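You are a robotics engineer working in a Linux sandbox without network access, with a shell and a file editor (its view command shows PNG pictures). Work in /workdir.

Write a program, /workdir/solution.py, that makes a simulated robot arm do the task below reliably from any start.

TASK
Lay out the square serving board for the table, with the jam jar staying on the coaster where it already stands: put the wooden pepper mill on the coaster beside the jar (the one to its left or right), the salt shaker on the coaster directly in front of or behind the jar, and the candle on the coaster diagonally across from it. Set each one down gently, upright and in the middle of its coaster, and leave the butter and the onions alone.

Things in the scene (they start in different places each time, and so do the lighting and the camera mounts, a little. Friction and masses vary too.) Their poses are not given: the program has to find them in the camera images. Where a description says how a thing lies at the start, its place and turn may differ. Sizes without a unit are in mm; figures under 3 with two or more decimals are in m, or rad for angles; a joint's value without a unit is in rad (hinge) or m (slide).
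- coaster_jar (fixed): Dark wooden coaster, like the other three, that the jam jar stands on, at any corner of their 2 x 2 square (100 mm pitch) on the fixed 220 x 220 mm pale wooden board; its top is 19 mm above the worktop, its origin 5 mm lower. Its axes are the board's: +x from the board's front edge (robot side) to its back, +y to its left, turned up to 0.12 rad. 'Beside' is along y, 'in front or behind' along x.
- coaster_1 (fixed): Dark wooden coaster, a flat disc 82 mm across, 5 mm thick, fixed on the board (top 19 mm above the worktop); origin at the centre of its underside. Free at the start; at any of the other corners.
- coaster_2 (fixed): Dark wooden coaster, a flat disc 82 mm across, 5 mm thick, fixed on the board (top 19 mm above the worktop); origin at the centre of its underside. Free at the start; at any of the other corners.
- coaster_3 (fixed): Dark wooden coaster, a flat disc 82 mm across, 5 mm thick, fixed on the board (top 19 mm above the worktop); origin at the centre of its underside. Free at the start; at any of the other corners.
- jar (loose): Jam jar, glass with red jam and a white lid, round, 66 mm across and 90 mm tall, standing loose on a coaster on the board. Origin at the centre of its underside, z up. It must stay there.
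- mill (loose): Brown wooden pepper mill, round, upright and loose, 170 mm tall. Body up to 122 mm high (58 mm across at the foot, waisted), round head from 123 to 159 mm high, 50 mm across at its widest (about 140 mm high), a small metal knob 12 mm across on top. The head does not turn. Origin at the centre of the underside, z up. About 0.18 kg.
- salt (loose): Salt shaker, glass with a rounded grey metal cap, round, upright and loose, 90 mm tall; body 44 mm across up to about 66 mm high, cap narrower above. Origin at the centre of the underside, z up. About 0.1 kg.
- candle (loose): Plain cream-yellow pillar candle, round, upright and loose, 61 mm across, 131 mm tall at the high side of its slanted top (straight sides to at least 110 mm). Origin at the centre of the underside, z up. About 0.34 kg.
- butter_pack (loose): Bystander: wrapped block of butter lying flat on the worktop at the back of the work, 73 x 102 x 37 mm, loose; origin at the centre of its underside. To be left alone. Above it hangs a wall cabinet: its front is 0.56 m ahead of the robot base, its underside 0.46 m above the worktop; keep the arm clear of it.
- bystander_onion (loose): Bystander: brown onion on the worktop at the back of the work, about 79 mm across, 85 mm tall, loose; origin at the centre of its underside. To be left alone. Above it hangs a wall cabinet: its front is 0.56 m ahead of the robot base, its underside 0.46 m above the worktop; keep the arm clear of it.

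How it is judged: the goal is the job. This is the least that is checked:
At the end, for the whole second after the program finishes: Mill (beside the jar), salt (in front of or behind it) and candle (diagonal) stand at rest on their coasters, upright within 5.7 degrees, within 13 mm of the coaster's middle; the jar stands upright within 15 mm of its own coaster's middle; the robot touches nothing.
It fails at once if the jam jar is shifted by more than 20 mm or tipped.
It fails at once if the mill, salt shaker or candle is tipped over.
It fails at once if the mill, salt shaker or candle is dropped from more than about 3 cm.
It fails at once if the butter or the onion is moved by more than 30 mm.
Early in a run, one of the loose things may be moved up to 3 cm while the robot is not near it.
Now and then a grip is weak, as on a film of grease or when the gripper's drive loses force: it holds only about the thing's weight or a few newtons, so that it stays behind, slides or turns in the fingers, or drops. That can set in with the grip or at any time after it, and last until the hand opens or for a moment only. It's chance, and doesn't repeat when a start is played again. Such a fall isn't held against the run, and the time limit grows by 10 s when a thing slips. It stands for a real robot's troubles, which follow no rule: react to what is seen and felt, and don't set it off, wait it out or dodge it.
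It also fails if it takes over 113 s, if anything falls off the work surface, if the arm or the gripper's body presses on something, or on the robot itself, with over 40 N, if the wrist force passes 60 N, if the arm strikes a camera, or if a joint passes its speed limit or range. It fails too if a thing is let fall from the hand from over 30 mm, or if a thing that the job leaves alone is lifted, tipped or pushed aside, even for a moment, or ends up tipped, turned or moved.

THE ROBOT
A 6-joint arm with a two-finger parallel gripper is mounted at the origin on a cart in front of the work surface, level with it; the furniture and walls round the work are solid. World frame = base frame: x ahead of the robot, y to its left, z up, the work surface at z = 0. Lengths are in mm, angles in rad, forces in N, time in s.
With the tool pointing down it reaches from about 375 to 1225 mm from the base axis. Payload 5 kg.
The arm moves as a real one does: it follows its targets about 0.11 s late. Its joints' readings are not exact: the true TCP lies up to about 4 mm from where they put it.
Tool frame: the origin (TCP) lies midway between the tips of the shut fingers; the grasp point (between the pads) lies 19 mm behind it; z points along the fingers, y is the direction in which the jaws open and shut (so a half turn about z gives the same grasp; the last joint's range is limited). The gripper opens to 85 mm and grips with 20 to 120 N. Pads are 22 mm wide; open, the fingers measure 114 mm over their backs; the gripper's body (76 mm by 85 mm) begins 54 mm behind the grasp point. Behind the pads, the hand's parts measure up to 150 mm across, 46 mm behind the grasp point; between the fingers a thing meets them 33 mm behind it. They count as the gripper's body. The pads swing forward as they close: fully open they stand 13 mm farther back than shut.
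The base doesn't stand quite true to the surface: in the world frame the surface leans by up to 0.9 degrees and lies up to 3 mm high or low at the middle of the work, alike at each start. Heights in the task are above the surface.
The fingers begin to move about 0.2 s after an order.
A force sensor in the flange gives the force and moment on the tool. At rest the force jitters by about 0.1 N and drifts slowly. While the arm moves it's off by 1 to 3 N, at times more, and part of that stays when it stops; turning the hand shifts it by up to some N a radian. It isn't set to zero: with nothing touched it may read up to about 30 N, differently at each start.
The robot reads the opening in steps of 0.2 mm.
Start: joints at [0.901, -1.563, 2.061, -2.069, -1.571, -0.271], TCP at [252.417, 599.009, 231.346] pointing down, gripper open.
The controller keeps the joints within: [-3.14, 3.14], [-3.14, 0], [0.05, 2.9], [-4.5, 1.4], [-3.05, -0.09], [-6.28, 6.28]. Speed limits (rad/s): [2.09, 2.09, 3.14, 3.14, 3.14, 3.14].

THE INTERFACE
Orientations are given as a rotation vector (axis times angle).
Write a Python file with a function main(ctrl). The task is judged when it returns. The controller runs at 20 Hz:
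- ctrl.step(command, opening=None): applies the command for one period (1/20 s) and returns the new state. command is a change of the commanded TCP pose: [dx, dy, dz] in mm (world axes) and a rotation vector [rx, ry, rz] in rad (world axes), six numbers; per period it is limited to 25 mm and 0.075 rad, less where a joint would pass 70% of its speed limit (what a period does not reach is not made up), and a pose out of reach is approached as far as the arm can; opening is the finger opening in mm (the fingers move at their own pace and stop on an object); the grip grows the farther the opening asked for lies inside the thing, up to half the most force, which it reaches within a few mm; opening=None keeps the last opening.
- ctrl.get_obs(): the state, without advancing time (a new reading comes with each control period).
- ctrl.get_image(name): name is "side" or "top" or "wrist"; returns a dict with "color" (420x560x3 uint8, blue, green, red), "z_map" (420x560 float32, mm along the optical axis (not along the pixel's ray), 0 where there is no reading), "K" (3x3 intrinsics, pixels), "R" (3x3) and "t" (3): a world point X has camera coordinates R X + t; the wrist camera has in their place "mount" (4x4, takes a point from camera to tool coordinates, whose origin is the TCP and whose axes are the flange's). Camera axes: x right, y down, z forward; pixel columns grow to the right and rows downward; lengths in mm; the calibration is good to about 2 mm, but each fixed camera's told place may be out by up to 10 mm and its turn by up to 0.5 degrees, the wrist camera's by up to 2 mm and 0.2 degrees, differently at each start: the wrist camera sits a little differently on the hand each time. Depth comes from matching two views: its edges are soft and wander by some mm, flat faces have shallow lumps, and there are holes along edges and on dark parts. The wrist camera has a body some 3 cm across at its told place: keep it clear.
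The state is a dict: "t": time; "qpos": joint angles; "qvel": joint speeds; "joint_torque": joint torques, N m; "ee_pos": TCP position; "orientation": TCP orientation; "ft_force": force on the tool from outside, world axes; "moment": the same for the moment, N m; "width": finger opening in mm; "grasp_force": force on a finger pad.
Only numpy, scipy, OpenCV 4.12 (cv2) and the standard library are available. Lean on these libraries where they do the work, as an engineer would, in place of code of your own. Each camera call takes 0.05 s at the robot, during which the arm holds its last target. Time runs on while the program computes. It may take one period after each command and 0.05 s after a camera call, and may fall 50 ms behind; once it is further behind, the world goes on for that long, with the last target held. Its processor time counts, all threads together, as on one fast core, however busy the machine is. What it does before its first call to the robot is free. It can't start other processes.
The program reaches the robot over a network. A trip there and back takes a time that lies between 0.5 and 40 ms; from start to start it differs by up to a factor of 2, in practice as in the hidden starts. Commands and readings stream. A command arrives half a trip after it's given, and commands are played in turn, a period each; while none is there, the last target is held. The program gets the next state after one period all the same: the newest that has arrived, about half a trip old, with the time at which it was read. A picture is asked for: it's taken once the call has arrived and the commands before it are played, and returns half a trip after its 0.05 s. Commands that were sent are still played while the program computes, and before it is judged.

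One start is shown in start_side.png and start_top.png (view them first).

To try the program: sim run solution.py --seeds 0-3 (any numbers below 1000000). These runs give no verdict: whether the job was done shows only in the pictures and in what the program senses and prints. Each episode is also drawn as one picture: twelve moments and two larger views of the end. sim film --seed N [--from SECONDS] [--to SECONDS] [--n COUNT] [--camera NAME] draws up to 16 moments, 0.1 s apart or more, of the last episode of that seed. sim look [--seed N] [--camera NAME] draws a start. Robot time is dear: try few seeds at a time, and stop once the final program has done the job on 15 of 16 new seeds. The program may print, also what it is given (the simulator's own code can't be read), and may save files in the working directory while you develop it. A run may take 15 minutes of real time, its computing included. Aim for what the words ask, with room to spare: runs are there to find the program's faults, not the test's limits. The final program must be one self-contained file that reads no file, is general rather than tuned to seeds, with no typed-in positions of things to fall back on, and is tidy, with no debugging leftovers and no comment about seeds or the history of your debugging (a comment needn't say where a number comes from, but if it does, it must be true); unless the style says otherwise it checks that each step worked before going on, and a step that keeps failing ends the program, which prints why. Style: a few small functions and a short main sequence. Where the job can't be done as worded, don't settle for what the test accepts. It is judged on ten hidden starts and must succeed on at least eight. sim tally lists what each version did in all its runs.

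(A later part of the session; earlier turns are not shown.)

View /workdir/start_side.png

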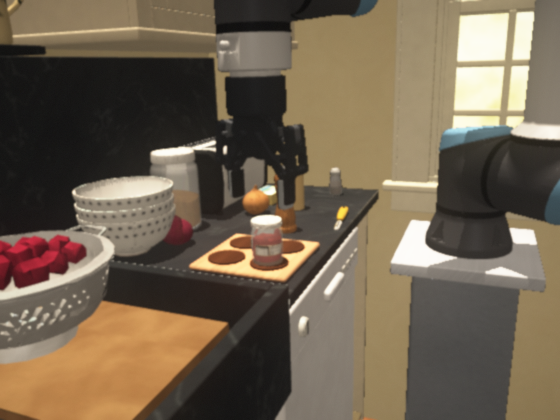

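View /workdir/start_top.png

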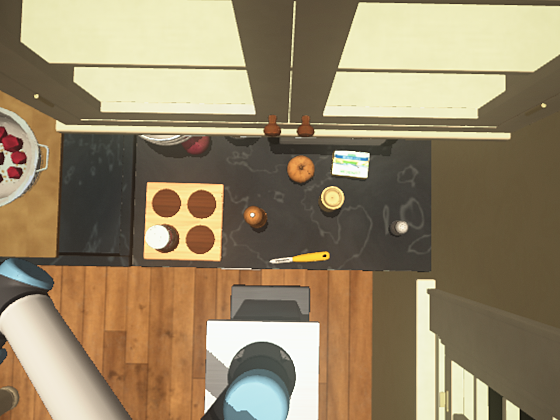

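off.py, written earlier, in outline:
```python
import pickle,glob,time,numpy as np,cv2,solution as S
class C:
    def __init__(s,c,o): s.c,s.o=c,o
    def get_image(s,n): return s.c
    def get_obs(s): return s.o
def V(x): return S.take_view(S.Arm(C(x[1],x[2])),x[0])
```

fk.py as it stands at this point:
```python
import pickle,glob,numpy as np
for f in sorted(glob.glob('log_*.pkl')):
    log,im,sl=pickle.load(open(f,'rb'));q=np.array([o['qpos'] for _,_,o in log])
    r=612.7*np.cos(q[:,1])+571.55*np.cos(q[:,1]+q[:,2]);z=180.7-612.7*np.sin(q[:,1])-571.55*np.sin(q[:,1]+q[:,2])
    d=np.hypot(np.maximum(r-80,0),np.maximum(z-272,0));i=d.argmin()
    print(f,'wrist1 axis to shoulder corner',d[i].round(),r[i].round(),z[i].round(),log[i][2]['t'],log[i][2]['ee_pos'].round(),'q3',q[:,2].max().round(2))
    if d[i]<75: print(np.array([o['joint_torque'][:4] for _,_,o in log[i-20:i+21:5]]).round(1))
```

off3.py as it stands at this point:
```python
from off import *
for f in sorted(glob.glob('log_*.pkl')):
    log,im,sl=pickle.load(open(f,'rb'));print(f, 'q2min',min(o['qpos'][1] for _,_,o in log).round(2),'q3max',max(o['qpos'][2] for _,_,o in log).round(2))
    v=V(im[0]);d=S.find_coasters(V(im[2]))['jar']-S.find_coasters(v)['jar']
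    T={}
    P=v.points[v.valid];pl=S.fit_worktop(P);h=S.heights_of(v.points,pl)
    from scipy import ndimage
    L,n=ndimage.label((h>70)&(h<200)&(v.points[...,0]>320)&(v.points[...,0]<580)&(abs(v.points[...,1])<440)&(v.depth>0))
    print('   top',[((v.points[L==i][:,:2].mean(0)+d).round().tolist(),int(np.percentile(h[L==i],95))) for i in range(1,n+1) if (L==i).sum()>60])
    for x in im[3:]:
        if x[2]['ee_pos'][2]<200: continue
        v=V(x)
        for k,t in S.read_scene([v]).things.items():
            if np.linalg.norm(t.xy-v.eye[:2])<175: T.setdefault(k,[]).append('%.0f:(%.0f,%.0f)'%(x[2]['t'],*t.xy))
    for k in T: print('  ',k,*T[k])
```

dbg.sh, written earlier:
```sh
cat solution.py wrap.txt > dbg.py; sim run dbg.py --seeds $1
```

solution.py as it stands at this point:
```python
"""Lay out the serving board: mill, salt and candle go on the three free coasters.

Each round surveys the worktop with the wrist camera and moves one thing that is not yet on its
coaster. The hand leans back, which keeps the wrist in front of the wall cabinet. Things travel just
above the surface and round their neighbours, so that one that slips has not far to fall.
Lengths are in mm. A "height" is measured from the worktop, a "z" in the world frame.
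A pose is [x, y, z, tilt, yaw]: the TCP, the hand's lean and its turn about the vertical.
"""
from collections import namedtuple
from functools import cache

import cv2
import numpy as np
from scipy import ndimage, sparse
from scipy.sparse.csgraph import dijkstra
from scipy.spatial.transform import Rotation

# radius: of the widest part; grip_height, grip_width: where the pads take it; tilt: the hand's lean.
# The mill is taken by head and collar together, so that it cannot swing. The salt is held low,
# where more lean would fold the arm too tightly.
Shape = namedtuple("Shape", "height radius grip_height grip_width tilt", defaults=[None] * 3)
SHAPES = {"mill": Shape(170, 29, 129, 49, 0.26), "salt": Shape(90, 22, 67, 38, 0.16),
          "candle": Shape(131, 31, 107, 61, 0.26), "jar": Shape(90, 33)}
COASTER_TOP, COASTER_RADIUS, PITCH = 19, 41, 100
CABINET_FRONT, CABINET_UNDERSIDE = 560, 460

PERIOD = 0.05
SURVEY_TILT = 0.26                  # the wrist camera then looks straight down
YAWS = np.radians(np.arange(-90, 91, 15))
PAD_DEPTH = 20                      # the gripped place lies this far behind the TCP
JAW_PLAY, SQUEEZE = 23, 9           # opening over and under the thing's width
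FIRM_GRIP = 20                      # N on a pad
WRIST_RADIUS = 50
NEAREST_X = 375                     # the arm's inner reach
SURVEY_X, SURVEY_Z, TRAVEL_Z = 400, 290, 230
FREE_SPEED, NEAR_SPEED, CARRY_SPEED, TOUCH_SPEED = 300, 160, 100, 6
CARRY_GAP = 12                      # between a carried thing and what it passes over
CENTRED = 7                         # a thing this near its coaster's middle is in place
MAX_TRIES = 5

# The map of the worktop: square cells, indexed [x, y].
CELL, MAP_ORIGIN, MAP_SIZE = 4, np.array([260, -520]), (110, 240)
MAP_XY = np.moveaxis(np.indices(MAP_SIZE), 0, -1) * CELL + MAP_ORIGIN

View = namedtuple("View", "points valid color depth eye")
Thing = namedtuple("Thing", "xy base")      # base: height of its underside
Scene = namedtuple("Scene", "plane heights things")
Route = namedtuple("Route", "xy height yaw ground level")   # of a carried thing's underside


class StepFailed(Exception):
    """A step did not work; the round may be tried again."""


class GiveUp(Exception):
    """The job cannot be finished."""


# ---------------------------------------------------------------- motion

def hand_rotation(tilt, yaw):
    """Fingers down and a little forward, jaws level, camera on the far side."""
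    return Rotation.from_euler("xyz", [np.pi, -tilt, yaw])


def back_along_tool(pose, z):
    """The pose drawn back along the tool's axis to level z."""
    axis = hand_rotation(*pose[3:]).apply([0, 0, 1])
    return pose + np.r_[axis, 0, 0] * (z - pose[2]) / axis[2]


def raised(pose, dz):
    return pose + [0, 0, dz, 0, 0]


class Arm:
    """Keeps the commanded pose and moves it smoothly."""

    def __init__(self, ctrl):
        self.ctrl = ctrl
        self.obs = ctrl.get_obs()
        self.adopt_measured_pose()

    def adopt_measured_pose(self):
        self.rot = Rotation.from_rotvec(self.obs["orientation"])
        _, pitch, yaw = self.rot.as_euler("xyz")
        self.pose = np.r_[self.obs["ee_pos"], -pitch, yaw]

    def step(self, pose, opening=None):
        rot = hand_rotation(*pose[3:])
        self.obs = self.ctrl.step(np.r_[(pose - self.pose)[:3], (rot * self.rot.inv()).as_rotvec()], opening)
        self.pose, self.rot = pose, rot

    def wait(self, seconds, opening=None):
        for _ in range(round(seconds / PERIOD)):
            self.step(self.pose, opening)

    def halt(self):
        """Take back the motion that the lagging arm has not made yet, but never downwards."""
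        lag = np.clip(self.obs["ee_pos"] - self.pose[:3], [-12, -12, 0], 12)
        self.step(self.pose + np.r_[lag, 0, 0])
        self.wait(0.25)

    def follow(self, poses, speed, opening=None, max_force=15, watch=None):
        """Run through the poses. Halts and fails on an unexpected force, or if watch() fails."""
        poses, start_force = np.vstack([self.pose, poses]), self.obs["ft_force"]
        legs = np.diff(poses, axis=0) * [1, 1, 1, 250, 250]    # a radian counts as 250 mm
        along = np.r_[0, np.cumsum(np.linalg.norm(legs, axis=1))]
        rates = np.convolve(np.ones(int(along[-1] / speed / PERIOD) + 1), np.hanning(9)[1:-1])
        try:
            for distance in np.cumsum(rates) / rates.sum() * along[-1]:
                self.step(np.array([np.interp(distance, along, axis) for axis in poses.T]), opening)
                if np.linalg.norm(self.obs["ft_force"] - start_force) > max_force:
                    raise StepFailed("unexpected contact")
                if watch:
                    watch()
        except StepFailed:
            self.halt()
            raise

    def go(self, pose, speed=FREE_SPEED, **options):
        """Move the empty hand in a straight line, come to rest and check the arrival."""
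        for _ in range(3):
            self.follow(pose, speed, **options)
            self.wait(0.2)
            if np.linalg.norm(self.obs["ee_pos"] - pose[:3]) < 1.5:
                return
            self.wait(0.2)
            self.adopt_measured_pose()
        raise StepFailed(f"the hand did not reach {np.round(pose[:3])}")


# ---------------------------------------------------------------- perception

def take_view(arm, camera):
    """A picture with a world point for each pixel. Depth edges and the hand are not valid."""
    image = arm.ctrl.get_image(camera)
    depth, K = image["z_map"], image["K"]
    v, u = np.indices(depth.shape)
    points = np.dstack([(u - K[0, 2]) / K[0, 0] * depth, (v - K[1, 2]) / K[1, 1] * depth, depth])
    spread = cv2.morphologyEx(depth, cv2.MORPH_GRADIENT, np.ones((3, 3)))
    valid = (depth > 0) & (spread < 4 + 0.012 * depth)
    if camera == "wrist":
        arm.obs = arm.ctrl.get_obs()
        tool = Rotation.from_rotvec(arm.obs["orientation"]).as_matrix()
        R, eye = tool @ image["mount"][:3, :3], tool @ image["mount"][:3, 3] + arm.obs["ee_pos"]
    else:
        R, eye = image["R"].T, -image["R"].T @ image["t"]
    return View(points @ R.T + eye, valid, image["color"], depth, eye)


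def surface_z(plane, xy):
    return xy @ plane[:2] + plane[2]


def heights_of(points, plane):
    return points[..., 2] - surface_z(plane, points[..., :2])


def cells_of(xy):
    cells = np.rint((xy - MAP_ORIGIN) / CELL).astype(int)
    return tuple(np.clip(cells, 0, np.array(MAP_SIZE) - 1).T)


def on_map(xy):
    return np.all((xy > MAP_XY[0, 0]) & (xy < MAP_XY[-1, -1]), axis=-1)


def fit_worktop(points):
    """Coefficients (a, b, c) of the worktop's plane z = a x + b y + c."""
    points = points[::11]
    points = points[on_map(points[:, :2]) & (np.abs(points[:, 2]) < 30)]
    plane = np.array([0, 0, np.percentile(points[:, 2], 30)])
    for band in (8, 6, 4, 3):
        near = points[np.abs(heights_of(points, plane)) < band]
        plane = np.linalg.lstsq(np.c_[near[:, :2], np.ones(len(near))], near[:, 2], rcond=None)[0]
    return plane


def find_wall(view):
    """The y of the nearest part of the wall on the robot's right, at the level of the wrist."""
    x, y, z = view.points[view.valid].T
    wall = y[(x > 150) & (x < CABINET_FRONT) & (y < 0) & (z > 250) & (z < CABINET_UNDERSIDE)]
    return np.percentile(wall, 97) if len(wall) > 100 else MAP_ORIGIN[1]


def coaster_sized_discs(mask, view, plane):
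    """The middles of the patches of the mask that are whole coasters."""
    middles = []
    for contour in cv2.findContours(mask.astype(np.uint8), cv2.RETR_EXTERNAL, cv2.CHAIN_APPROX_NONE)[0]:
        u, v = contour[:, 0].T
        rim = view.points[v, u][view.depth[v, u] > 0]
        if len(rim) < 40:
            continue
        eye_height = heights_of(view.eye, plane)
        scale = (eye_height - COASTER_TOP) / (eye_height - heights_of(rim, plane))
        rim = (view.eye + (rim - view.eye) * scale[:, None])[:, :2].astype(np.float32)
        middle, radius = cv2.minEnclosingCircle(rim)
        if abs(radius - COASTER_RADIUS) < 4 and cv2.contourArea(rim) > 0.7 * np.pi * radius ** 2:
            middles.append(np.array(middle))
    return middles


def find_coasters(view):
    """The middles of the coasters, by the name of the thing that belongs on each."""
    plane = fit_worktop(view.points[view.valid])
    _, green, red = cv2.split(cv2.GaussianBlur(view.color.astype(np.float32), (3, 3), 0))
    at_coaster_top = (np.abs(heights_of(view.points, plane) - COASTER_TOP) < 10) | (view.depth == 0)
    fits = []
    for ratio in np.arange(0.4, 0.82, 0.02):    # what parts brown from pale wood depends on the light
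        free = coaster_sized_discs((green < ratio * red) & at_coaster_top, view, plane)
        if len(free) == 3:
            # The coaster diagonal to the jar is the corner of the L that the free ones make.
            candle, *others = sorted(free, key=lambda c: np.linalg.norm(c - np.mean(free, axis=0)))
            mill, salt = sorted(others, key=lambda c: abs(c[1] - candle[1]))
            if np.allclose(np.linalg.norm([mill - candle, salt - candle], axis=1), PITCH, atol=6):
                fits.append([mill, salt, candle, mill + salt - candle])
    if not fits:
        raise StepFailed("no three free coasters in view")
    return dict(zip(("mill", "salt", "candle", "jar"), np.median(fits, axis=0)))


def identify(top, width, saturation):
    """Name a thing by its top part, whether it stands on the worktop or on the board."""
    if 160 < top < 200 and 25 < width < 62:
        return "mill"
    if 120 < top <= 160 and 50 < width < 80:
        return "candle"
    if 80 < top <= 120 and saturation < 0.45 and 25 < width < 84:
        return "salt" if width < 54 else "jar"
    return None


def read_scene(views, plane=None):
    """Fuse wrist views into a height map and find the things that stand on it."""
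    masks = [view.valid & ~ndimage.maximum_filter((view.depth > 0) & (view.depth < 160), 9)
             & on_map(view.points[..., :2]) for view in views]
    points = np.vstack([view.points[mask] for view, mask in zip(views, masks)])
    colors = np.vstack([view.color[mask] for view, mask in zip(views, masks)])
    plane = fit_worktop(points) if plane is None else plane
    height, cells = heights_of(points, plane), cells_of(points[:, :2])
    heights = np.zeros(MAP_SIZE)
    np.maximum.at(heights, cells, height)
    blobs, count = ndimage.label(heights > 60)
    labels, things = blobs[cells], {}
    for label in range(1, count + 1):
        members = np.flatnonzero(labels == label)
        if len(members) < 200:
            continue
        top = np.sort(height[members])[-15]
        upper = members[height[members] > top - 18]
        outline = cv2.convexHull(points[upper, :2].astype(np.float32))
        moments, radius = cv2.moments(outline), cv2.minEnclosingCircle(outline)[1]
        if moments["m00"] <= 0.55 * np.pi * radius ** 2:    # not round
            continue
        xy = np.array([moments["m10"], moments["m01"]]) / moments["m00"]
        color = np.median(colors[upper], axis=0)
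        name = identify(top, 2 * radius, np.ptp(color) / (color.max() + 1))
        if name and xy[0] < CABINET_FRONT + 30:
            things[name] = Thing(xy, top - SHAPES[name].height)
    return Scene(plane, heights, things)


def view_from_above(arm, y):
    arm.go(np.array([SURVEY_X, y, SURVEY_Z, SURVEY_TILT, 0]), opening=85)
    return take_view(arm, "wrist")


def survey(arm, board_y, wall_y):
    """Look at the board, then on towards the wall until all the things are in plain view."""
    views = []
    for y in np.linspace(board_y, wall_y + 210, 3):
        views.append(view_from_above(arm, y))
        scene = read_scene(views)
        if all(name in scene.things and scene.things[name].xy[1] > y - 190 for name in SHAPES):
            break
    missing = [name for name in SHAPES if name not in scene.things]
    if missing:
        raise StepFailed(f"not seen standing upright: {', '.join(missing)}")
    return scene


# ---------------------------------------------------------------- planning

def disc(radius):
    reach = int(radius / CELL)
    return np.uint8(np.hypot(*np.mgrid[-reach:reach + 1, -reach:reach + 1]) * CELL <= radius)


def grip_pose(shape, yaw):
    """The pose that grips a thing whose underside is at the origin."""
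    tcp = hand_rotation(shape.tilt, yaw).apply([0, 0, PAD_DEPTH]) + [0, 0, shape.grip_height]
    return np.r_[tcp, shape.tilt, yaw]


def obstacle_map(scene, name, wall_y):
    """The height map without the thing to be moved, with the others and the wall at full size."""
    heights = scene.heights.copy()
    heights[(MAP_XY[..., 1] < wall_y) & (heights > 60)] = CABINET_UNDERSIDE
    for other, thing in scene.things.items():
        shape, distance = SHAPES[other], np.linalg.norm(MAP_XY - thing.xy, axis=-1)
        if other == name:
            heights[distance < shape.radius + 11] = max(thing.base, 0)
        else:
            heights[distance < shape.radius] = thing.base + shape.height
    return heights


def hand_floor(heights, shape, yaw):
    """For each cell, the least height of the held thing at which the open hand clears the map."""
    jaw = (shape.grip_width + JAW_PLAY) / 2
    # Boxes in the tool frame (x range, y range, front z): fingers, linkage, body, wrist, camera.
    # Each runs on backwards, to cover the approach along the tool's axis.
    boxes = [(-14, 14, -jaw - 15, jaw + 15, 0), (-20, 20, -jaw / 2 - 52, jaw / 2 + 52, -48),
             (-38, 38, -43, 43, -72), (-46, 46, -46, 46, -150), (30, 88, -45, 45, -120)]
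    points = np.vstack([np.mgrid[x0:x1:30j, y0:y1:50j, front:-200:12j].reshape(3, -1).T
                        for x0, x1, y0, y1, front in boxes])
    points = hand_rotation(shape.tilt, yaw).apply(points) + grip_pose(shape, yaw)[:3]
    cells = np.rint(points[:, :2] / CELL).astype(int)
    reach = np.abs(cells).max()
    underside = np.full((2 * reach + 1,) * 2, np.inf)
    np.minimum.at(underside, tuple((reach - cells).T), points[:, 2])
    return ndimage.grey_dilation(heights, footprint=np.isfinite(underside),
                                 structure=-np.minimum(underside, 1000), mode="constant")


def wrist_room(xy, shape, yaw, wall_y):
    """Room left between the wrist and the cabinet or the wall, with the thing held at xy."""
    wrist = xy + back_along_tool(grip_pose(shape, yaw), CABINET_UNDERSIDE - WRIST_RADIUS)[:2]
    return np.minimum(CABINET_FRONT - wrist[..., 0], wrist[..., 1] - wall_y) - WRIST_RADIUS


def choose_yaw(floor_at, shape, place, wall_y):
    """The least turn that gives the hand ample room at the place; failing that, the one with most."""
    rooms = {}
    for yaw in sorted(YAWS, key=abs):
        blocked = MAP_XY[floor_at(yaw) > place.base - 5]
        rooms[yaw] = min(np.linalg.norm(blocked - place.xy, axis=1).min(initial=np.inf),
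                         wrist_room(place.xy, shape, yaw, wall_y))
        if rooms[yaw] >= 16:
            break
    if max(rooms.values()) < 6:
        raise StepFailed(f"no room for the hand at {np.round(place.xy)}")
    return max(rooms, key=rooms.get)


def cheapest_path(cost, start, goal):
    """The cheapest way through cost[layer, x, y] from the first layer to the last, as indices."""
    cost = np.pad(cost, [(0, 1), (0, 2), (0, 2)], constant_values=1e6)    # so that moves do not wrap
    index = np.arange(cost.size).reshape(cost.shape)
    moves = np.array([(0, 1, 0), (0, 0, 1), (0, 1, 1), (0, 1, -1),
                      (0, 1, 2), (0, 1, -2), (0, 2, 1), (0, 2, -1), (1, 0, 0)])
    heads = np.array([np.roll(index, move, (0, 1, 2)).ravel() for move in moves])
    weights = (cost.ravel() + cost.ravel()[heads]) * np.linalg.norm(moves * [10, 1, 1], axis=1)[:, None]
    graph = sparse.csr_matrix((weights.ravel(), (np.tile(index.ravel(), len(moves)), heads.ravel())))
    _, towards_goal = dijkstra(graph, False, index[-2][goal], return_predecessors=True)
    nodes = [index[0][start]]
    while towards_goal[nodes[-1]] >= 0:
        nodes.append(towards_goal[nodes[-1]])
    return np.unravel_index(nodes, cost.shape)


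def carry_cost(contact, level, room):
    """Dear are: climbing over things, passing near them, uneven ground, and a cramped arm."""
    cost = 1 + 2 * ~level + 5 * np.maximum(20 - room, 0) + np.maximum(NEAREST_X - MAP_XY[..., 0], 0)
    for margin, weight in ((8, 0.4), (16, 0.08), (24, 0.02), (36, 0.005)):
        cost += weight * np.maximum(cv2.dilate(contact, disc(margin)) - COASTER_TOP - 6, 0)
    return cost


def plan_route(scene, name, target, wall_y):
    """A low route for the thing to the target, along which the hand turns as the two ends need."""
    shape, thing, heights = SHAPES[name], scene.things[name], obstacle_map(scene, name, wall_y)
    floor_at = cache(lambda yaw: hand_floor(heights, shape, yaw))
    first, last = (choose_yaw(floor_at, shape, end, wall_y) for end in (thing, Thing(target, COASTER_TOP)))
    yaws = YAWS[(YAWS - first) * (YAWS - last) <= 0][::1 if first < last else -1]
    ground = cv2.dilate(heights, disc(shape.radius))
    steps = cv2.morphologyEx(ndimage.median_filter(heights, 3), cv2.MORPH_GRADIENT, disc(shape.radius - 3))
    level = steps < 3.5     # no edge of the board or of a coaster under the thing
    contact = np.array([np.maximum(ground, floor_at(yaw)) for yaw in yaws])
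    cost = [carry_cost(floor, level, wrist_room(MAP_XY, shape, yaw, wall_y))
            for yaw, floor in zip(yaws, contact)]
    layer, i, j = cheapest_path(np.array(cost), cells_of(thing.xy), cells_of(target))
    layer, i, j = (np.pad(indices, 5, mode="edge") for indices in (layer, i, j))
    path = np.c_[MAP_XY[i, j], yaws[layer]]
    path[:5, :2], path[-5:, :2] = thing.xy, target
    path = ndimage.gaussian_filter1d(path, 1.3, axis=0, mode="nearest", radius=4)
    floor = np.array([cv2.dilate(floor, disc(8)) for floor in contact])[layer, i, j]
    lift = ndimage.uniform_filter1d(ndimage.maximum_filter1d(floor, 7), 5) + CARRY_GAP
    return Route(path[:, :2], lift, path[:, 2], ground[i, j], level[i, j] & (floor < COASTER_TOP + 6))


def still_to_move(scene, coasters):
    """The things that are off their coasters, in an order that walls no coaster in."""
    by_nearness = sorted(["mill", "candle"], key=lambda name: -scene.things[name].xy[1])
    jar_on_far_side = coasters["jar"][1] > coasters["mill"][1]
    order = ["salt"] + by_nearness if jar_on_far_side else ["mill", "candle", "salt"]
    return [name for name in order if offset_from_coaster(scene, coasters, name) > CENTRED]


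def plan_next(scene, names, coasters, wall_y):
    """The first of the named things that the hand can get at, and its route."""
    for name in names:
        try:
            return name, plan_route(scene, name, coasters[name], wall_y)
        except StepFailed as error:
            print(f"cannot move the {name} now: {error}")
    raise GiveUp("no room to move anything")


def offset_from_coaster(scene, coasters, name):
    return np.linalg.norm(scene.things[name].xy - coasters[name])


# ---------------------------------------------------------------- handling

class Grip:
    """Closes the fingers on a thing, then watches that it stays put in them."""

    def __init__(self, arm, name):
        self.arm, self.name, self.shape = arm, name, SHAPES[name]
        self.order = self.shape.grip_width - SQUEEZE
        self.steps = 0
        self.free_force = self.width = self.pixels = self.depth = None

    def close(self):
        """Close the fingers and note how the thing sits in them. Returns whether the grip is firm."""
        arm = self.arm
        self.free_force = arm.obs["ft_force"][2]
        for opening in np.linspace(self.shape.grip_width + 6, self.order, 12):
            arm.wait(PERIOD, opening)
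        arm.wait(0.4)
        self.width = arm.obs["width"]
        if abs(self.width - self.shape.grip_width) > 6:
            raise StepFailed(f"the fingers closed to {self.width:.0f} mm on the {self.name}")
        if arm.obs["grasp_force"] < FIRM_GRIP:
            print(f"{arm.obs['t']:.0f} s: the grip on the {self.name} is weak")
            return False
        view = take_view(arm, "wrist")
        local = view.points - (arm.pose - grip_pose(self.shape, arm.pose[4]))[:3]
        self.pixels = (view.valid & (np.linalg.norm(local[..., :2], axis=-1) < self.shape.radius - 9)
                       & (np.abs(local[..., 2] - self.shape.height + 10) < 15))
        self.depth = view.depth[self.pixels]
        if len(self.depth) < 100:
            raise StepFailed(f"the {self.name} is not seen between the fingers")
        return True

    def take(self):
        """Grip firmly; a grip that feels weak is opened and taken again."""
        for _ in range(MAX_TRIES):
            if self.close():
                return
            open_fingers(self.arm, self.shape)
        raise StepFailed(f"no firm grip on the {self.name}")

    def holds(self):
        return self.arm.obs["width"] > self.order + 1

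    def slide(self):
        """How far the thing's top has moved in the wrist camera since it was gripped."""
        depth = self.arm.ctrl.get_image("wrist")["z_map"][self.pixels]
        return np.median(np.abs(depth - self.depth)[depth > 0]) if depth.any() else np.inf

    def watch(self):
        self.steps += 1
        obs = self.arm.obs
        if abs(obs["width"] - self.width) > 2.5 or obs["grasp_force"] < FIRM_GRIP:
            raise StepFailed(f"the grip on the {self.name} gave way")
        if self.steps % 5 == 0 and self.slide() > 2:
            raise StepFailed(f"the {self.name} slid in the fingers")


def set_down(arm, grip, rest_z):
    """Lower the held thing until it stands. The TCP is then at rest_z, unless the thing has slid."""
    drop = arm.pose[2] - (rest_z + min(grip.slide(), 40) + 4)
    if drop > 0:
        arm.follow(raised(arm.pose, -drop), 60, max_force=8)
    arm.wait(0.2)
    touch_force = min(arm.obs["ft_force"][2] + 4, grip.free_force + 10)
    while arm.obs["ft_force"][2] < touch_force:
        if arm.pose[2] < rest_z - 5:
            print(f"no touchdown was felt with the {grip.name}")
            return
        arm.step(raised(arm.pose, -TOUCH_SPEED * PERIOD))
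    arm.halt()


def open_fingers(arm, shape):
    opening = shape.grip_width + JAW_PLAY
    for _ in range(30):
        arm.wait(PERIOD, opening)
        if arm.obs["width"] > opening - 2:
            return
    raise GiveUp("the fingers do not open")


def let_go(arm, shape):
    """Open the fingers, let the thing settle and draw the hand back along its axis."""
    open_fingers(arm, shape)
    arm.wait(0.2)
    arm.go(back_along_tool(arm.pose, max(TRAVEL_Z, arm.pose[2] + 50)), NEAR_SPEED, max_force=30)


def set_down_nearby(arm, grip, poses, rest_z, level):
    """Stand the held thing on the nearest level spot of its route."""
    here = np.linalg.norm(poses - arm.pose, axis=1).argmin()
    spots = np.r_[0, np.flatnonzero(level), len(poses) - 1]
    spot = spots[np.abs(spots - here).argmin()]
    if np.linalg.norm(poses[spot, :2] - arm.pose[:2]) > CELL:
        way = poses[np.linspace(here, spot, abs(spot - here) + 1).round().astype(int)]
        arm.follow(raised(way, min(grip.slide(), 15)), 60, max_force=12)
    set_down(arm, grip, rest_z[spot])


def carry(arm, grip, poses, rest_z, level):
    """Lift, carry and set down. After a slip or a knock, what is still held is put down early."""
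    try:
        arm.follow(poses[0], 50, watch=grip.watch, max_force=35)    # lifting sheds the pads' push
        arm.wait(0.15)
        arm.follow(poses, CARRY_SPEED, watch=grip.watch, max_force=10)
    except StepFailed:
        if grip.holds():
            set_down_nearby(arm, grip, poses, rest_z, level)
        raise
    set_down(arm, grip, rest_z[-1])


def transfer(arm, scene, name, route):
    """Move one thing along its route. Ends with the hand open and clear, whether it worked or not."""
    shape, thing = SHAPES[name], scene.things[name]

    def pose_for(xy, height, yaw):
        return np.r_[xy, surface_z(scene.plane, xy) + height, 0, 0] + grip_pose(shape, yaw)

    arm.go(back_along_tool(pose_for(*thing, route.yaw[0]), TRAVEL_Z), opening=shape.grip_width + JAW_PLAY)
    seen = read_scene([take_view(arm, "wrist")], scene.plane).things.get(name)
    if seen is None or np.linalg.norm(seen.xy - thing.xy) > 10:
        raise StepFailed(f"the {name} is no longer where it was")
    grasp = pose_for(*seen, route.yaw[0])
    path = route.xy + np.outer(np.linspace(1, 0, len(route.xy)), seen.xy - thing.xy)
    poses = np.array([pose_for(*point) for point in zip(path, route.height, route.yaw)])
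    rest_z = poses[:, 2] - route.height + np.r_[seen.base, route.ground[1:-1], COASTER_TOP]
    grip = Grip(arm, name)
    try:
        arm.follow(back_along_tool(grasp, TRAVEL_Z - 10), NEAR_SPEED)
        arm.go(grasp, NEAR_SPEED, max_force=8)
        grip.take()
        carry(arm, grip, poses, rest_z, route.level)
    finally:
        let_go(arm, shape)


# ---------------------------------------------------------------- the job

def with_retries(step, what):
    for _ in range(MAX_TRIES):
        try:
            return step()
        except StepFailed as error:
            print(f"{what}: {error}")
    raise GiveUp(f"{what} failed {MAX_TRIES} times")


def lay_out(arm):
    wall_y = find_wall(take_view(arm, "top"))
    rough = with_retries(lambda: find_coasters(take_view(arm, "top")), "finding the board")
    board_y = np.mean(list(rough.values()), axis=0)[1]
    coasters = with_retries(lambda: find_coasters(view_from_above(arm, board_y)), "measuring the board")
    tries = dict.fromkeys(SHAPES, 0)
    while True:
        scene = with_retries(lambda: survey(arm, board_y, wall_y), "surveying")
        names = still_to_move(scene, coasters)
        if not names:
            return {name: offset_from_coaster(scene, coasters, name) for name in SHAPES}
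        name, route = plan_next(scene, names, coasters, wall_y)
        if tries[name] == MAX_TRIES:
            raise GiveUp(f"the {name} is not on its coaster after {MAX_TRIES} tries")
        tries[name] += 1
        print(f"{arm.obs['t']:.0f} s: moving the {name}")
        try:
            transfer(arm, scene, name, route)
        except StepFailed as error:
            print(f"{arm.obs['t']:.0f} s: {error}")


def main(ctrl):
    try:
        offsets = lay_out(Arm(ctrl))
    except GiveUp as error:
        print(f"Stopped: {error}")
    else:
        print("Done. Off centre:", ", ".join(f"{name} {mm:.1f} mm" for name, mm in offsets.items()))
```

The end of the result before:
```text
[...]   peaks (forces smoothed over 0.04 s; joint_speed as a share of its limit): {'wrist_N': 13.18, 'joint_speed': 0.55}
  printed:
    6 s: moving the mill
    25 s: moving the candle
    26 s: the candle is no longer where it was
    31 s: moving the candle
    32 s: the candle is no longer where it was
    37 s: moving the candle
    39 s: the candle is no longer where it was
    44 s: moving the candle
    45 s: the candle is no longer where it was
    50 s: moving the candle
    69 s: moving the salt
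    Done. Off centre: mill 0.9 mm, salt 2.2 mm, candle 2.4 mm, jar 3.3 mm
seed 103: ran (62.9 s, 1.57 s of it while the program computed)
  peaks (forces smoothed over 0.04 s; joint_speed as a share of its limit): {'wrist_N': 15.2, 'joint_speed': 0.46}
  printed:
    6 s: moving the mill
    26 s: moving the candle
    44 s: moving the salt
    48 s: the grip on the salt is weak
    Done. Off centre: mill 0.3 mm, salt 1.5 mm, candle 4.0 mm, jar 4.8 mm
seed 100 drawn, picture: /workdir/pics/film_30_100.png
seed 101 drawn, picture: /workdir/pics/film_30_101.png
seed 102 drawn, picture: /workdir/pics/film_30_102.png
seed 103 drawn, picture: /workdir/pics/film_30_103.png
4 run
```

```bash
cd /workdir; rm log_*; sh dbg.sh 102 | grep -v drawn; python3 -c "
from off import *
log,im,sl=pickle.load(open(glob.glob('log_*')[0],'rb'))
_i=S.identify
def ident(*a):
    n=_i(*a);print('      ',n,np.round(a,2));return n
S.identify=ident
ims=[]
for x in im[3:]:
    if x[2]['ee_pos'][2]<200 or not 20<x[2]['t']<27: continue
    v=V(x);print('  %.0f'%x[2]['t'],x[2]['ee_pos'].round(),*['%s %s'%(k,t.xy.round()) for k,t in sorted(S.read_scene([v]).things.items())])
    h=cv2.applyColorMap(np.clip((v.points[...,2]-80)*255/70,0,255).astype('u1'),cv2.COLORMAP_TURBO);h[~v.valid]=0;ims.append(np.vstack([v.color,h]))
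cv2.imwrite('m.png',np.hstack(ims))
"
```

View /workdir/m.png

```text
seed 102: ran (59.96 s, 1.15 s of it while the program computed)
  peaks (forces smoothed over 0.04 s; joint_speed as a share of its limit): {'wrist_N': 13.12, 'joint_speed': 0.47}
  printed:
       plan mill [ 409.7 -190.1] [394.6 278.4] yaw [0. 0.] maxh 35.0 n 98
    6 s: moving the mill
       plan candle [ 354. -290.] [494.1 273.2] yaw [0. 0.] maxh 35.0 n 105
    25 s: moving the candle
       plan salt [455.   26.2] [488.9 173.8] yaw [ 0. 30.] maxh 35.0 n 37
    44 s: moving the salt
    Done. Off centre: mill 0.8 mm, salt 2.2 mm, candle 2.3 mm, jar 3.2 mm
    /workdir/log_15386.pkl
1 run
       jar [1.1109e+02 6.1350e+01 2.0000e-02]
       mill [189.22  38.83   0.69]
       salt [89.75 29.78  0.14]
       None [82.94 35.58  0.67]
  22 [400. 233. 290.] jar [392. 177.] mill [394. 277.] salt [456.  30.]
       jar [1.1109e+02 6.2740e+01 4.0000e-02]
       salt [89.57 30.59  0.14]
       None [82.85 38.81  0.67]
  24 [400.  -5. 290.] jar [393. 174.] salt [454.  23.]
       candle [125.62  58.27   0.2 ]
       None [82.76 34.65  0.61]
  25 [ 400. -243.  290.] candle [ 354. -292.]
       candle [131.35  59.11   0.33]
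  26 [ 319. -290.  230.] candle [ 352. -300.]
```

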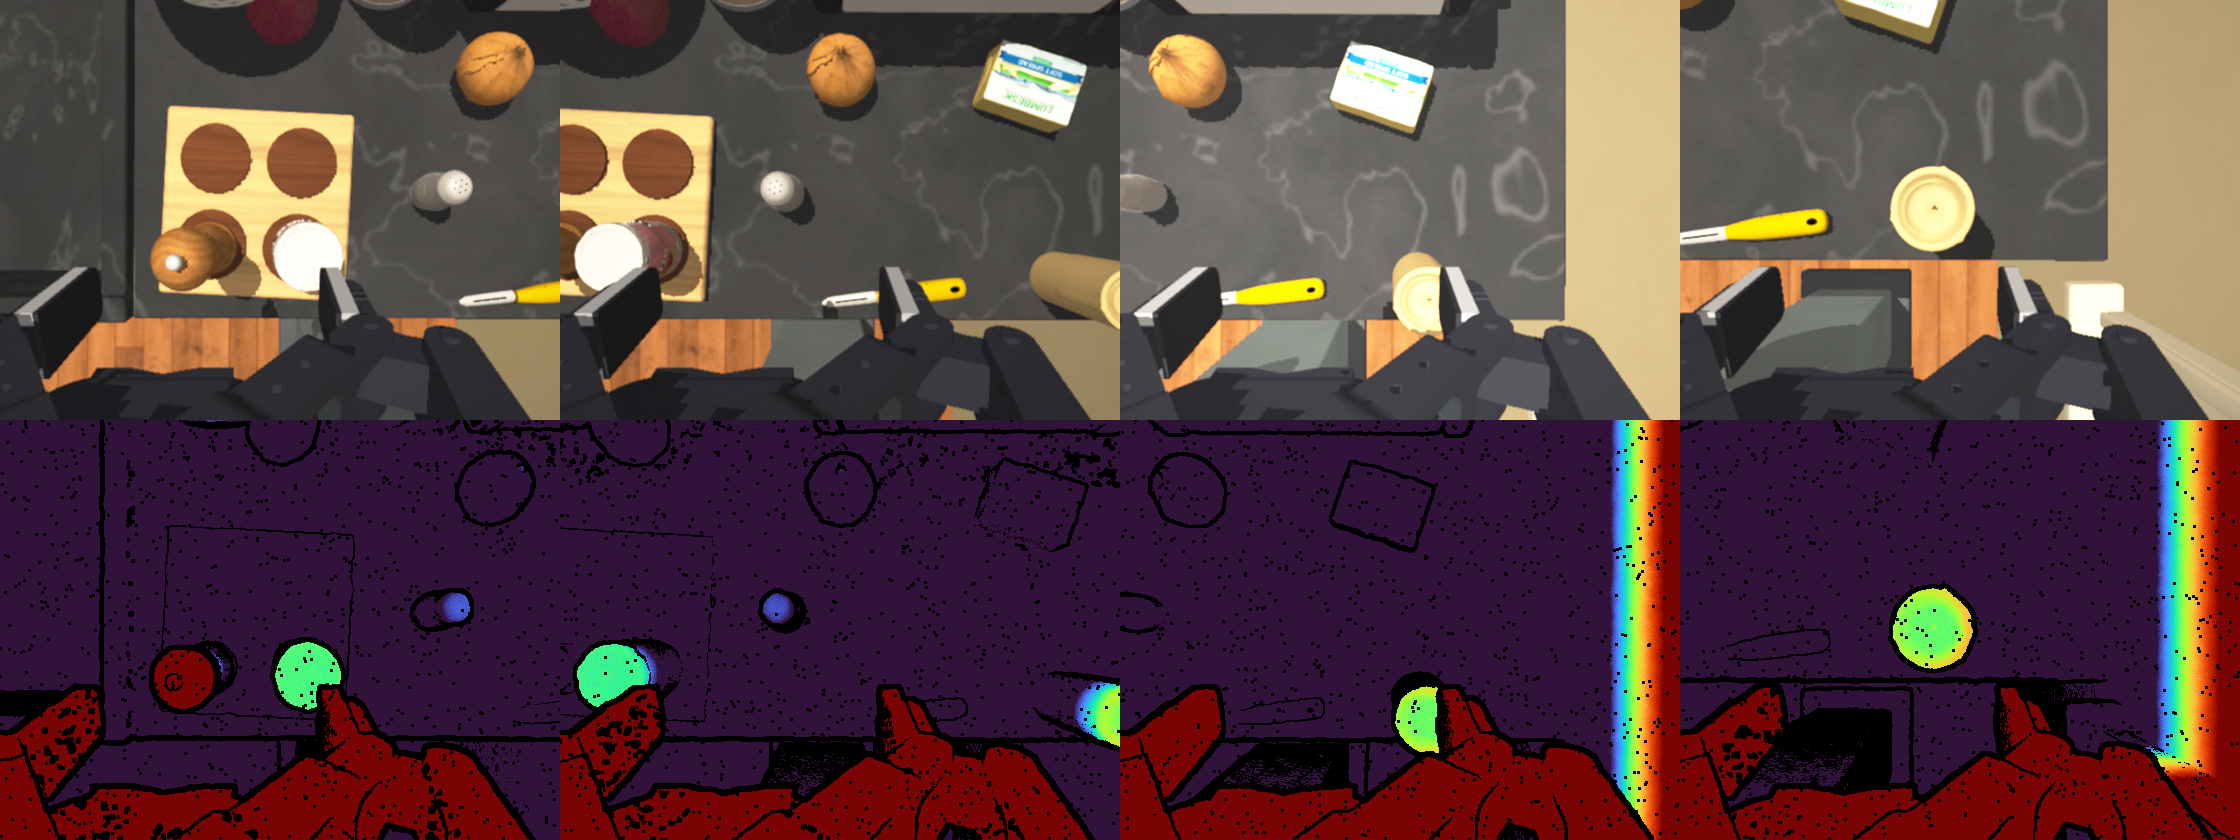

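```bash
cd /workdir; python3 - <<'E'
s=open('solution.py').read()
def rep(a,b):
    global s
    assert a in s,a
    s=s.replace(a,b)
def sub(a,b,new):
    global s
    i=s.index(a);j=s.index(b,i) if b else len(s);s=s[:i]+new+s[j:]
rep('''    """Look at the board, then on towards the wall until all the things are in plain view."""''',
'''    """Look at the board, then on towards the wall until all the things have been passed.

    The views overlap widely, because the fingers hide a part of each.
    """''')
rep("np.linspace(board_y, wall_y + 210, 3)","np.linspace(board_y, wall_y + 135, 5)")
rep("scene.things[name].xy[1] > y - 190","scene.things[name].xy[1] > y - 110")
rep("Depth edges and the hand are not valid.","Pixels on depth edges are not valid.")
rep('''    masks = [view.valid & ~ndimage.maximum_filter((view.depth > 0) & (view.depth < 160), 9)
             & on_map(view.points[..., :2]) for view in views]
''','''    hands = [ndimage.maximum_filter((view.depth > 0) & (view.depth < HAND_DEPTH), 9) for view in views]
    masks = [view.valid & ~hand & on_map(view.points[..., :2]) for view, hand in zip(views, hands)]
''')
rep("WRIST_RADIUS = 50\n","HAND_DEPTH = 160                    # what is nearer to the wrist camera is the hand\nWRIST_RADIUS = 50\n")
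sub('def plan_next','def offset_from_coaster','''def choose_next(scene, names, coasters, wall_y):
    """The first of the named things that the hand can get at, and the yaw to take it with."""
    for name in names:
        try:
            return name, plan_route(scene, name, coasters[name], wall_y).yaw[0]
        except StepFailed as error:
            print(f"cannot move the {name} now: {error}")
    raise GiveUp("no room to move anything")


''')
rep('''def obstacle_map''','''def holding_pose(scene, name, xy, height, yaw):
    """The pose that holds the named thing with its underside at xy and at that height."""
    return np.r_[xy, surface_z(scene.plane, xy) + height, 0, 0] + grip_pose(SHAPES[name], yaw)


def obstacle_map''')
sub('def transfer','# ---------------------------------------------------------------- the job','''def look_closely(arm, scene, name, yaw, wall_y):
    """Hover over the thing. Returns the scene with the thing's place as measured from there."""
    hover = back_along_tool(holding_pose(scene, name, *scene.things[name], yaw), TRAVEL_Z)
    arm.go(hover, opening=SHAPES[name].grip_width + JAW_PLAY)
    seen = read_scene([take_view(arm, "wrist")], scene.plane).things.get(name)
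    if seen is None or np.linalg.norm(seen.xy - scene.things[name].xy) > 20:
        raise StepFailed(f"the {name} is no longer where it was")
    return Scene(scene.plane, obstacle_map(scene, name, wall_y), {**scene.things, name: seen})


def transfer(arm, scene, name, route):
    """Move one thing along its route. Ends with the hand open and clear, whether it worked or not."""
    thing, grip = scene.things[name], Grip(arm, name)
    grasp = holding_pose(scene, name, *thing, route.yaw[0])
    poses = np.array([holding_pose(scene, name, *point) for point in zip(route.xy, route.height, route.yaw)])
    rest_z = poses[:, 2] - route.height + np.r_[thing.base, route.ground[1:-1], COASTER_TOP]
    try:
        arm.follow(back_along_tool(grasp, TRAVEL_Z), NEAR_SPEED)
        arm.go(grasp, NEAR_SPEED, max_force=8)
        grip.take()
        carry(arm, grip, poses, rest_z, route.level)
    finally:
        let_go(arm, SHAPES[name])


''')
rep("name, route = plan_next(","name, yaw = choose_next(")
rep("            transfer(arm, scene, name, route)\n","            scene = look_closely(arm, scene, name, yaw, wall_y)\n            transfer(arm, scene, name, plan_route(scene, name, coasters[name], wall_y))\n")
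rep("so that it cannot swing","which limits its swing")
open('solution.py','w').write(s)
E
rm log_*; sh dbg.sh 102 | grep -v drawn;  sh dbg.sh 104-105 | grep -v drawn; python3 fk.py; python3 off3.py | grep q2
```

```text
seed 102: ran (76.29 s, 3.69 s of it while the program computed)
  peaks (forces smoothed over 0.04 s; joint_speed as a share of its limit): {'wrist_N': 13.86, 'joint_speed': 0.44}
  printed:
       plan mill [ 409.6 -190.1] [394.6 278.4] yaw [0. 0.] maxh 35.0 n 94
    7 s: moving the mill
       plan mill [ 409.2 -190.5] [394.6 278.4] yaw [0. 0.] maxh 35.0 n 94
       plan candle [ 353.8 -298.7] [494.1 273.2] yaw [0. 0.] maxh 35.0 n 110
    29 s: moving the candle
       plan candle [ 351.6 -299.9] [494.1 273.2] yaw [0. 0.] maxh 35.0 n 110
       plan salt [455.3  27.3] [488.9 173.8] yaw [ 0. 45.] maxh 34.0 n 40
    48 s: moving the salt
       plan salt [456.1  24.6] [488.9 173.8] yaw [ 0. 45.] maxh 34.0 n 40
    56 s: the grip on the salt gave way
       plan salt [455.9  27. ] [488.9 173.8] yaw [ 0. 45.] maxh 34.0 n 40
    59 s: moving the salt
       plan salt [456.3  24.2] [488.9 173.8] yaw [ 0. 45.] maxh 34.0 n 41
    Done. Off centre: mill 1.2 mm, salt 1.9 mm, candle 2.3 mm, jar 3.3 mm
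    /workdir/log_15386.pkl
1 run
seed 104: ran (67.61 s, 2.04 s of it while the program computed)
  peaks (forces smoothed over 0.04 s; joint_speed as a share of its limit): {'wrist_N': 13.1, 'joint_speed': 0.46}
  printed:
       plan salt [ 444.5 -187.2] [402.8 284.9] yaw [-45.   0.] maxh 35.0 n 110
    6 s: moving the salt
       plan salt [ 445.  -190.6] [402.8 284.9] yaw [60.  0.] maxh 35.0 n 116
       plan candle [438.1 -55.3] [393.7 186. ] yaw [0. 0.] maxh 35.0 n 59
    34 s: moving the candle
       plan candle [438.1 -56.1] [393.7 186. ] yaw [0. 0.] maxh 35.0 n 59
       plan mill [ 411.1 -290.2] [492.8 176.5] yaw [0. 0.] maxh 34.0 n 108
    50 s: moving the mill
       plan mill [ 410.4 -292.1] [492.8 176.5] yaw [0. 0.] maxh 34.0 n 108
    Done. Off centre: mill 0.4 mm, salt 2.2 mm, candle 1.1 mm, jar 4.2 mm
    /workdir/log_35744.pkl
seed 105: ran (82.82 s, 2.53 s of it while the program computed)
  peaks (forces smoothed over 0.04 s; joint_speed as a share of its limit): {'wrist_N': 9.99, 'joint_speed': 0.44}
  printed:
       plan salt [ 459.2 -259.7] [411.  283.4] yaw [45.  0.] maxh 34.0 n 150
    6 s: moving the salt
       plan salt [ 460.7 -260.9] [411.  283.4] yaw [-75.   0.] maxh 34.0 n 157
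       plan candle [492.6 -40.6] [411.  184.1] yaw [0. 0.] maxh 34.0 n 48
    37 s: moving the candle
       plan candle [493.2 -41.7] [411.  184.1] yaw [0. 0.] maxh 34.0 n 48
       plan mill [ 438.9 -157.6] [511.  184.1] yaw [0. 0.] maxh 34.0 n 78
    53 s: moving the mill
       plan mill [ 438.7 -158.6] [511.  184.1] yaw [0. 0.] maxh 34.0 n 79
    62 s: the grip on the mill gave way
       plan mill [ 442.5 -151.1] [511.  184.1] yaw [0. 0.] maxh 34.0 n 78
    67 s: moving the mill
       plan mill [ 442.4 -151.9] [511.  184.1] yaw [0. 0.] maxh 34.0 n 78
    Done. Off centre: mill 1.8 mm, salt 3.7 mm, candle 0.9 mm, jar 2.1 mm
    /workdir/log_7020.pkl
2 run
log_15386.pkl wrist1 axis to shoulder corner 179.0 230.0 368.0 10.8833 [ 414. -191.  107.] q3 2.65
log_35744.pkl wrist1 axis to shoulder corner 124.0 171.0 356.0 40.4083 [409.  27. 104.] q3 2.73
log_7020.pkl wrist1 axis to shoulder corner 107.0 168.0 333.0 24.1333 [380. -35.  63.] q3 2.76
log_15386.pkl q2min -2.29 q3max 2.65
log_35744.pkl q2min -2.29 q3max 2.73
log_7020.pkl q2min -2.29 q3max 2.76
```

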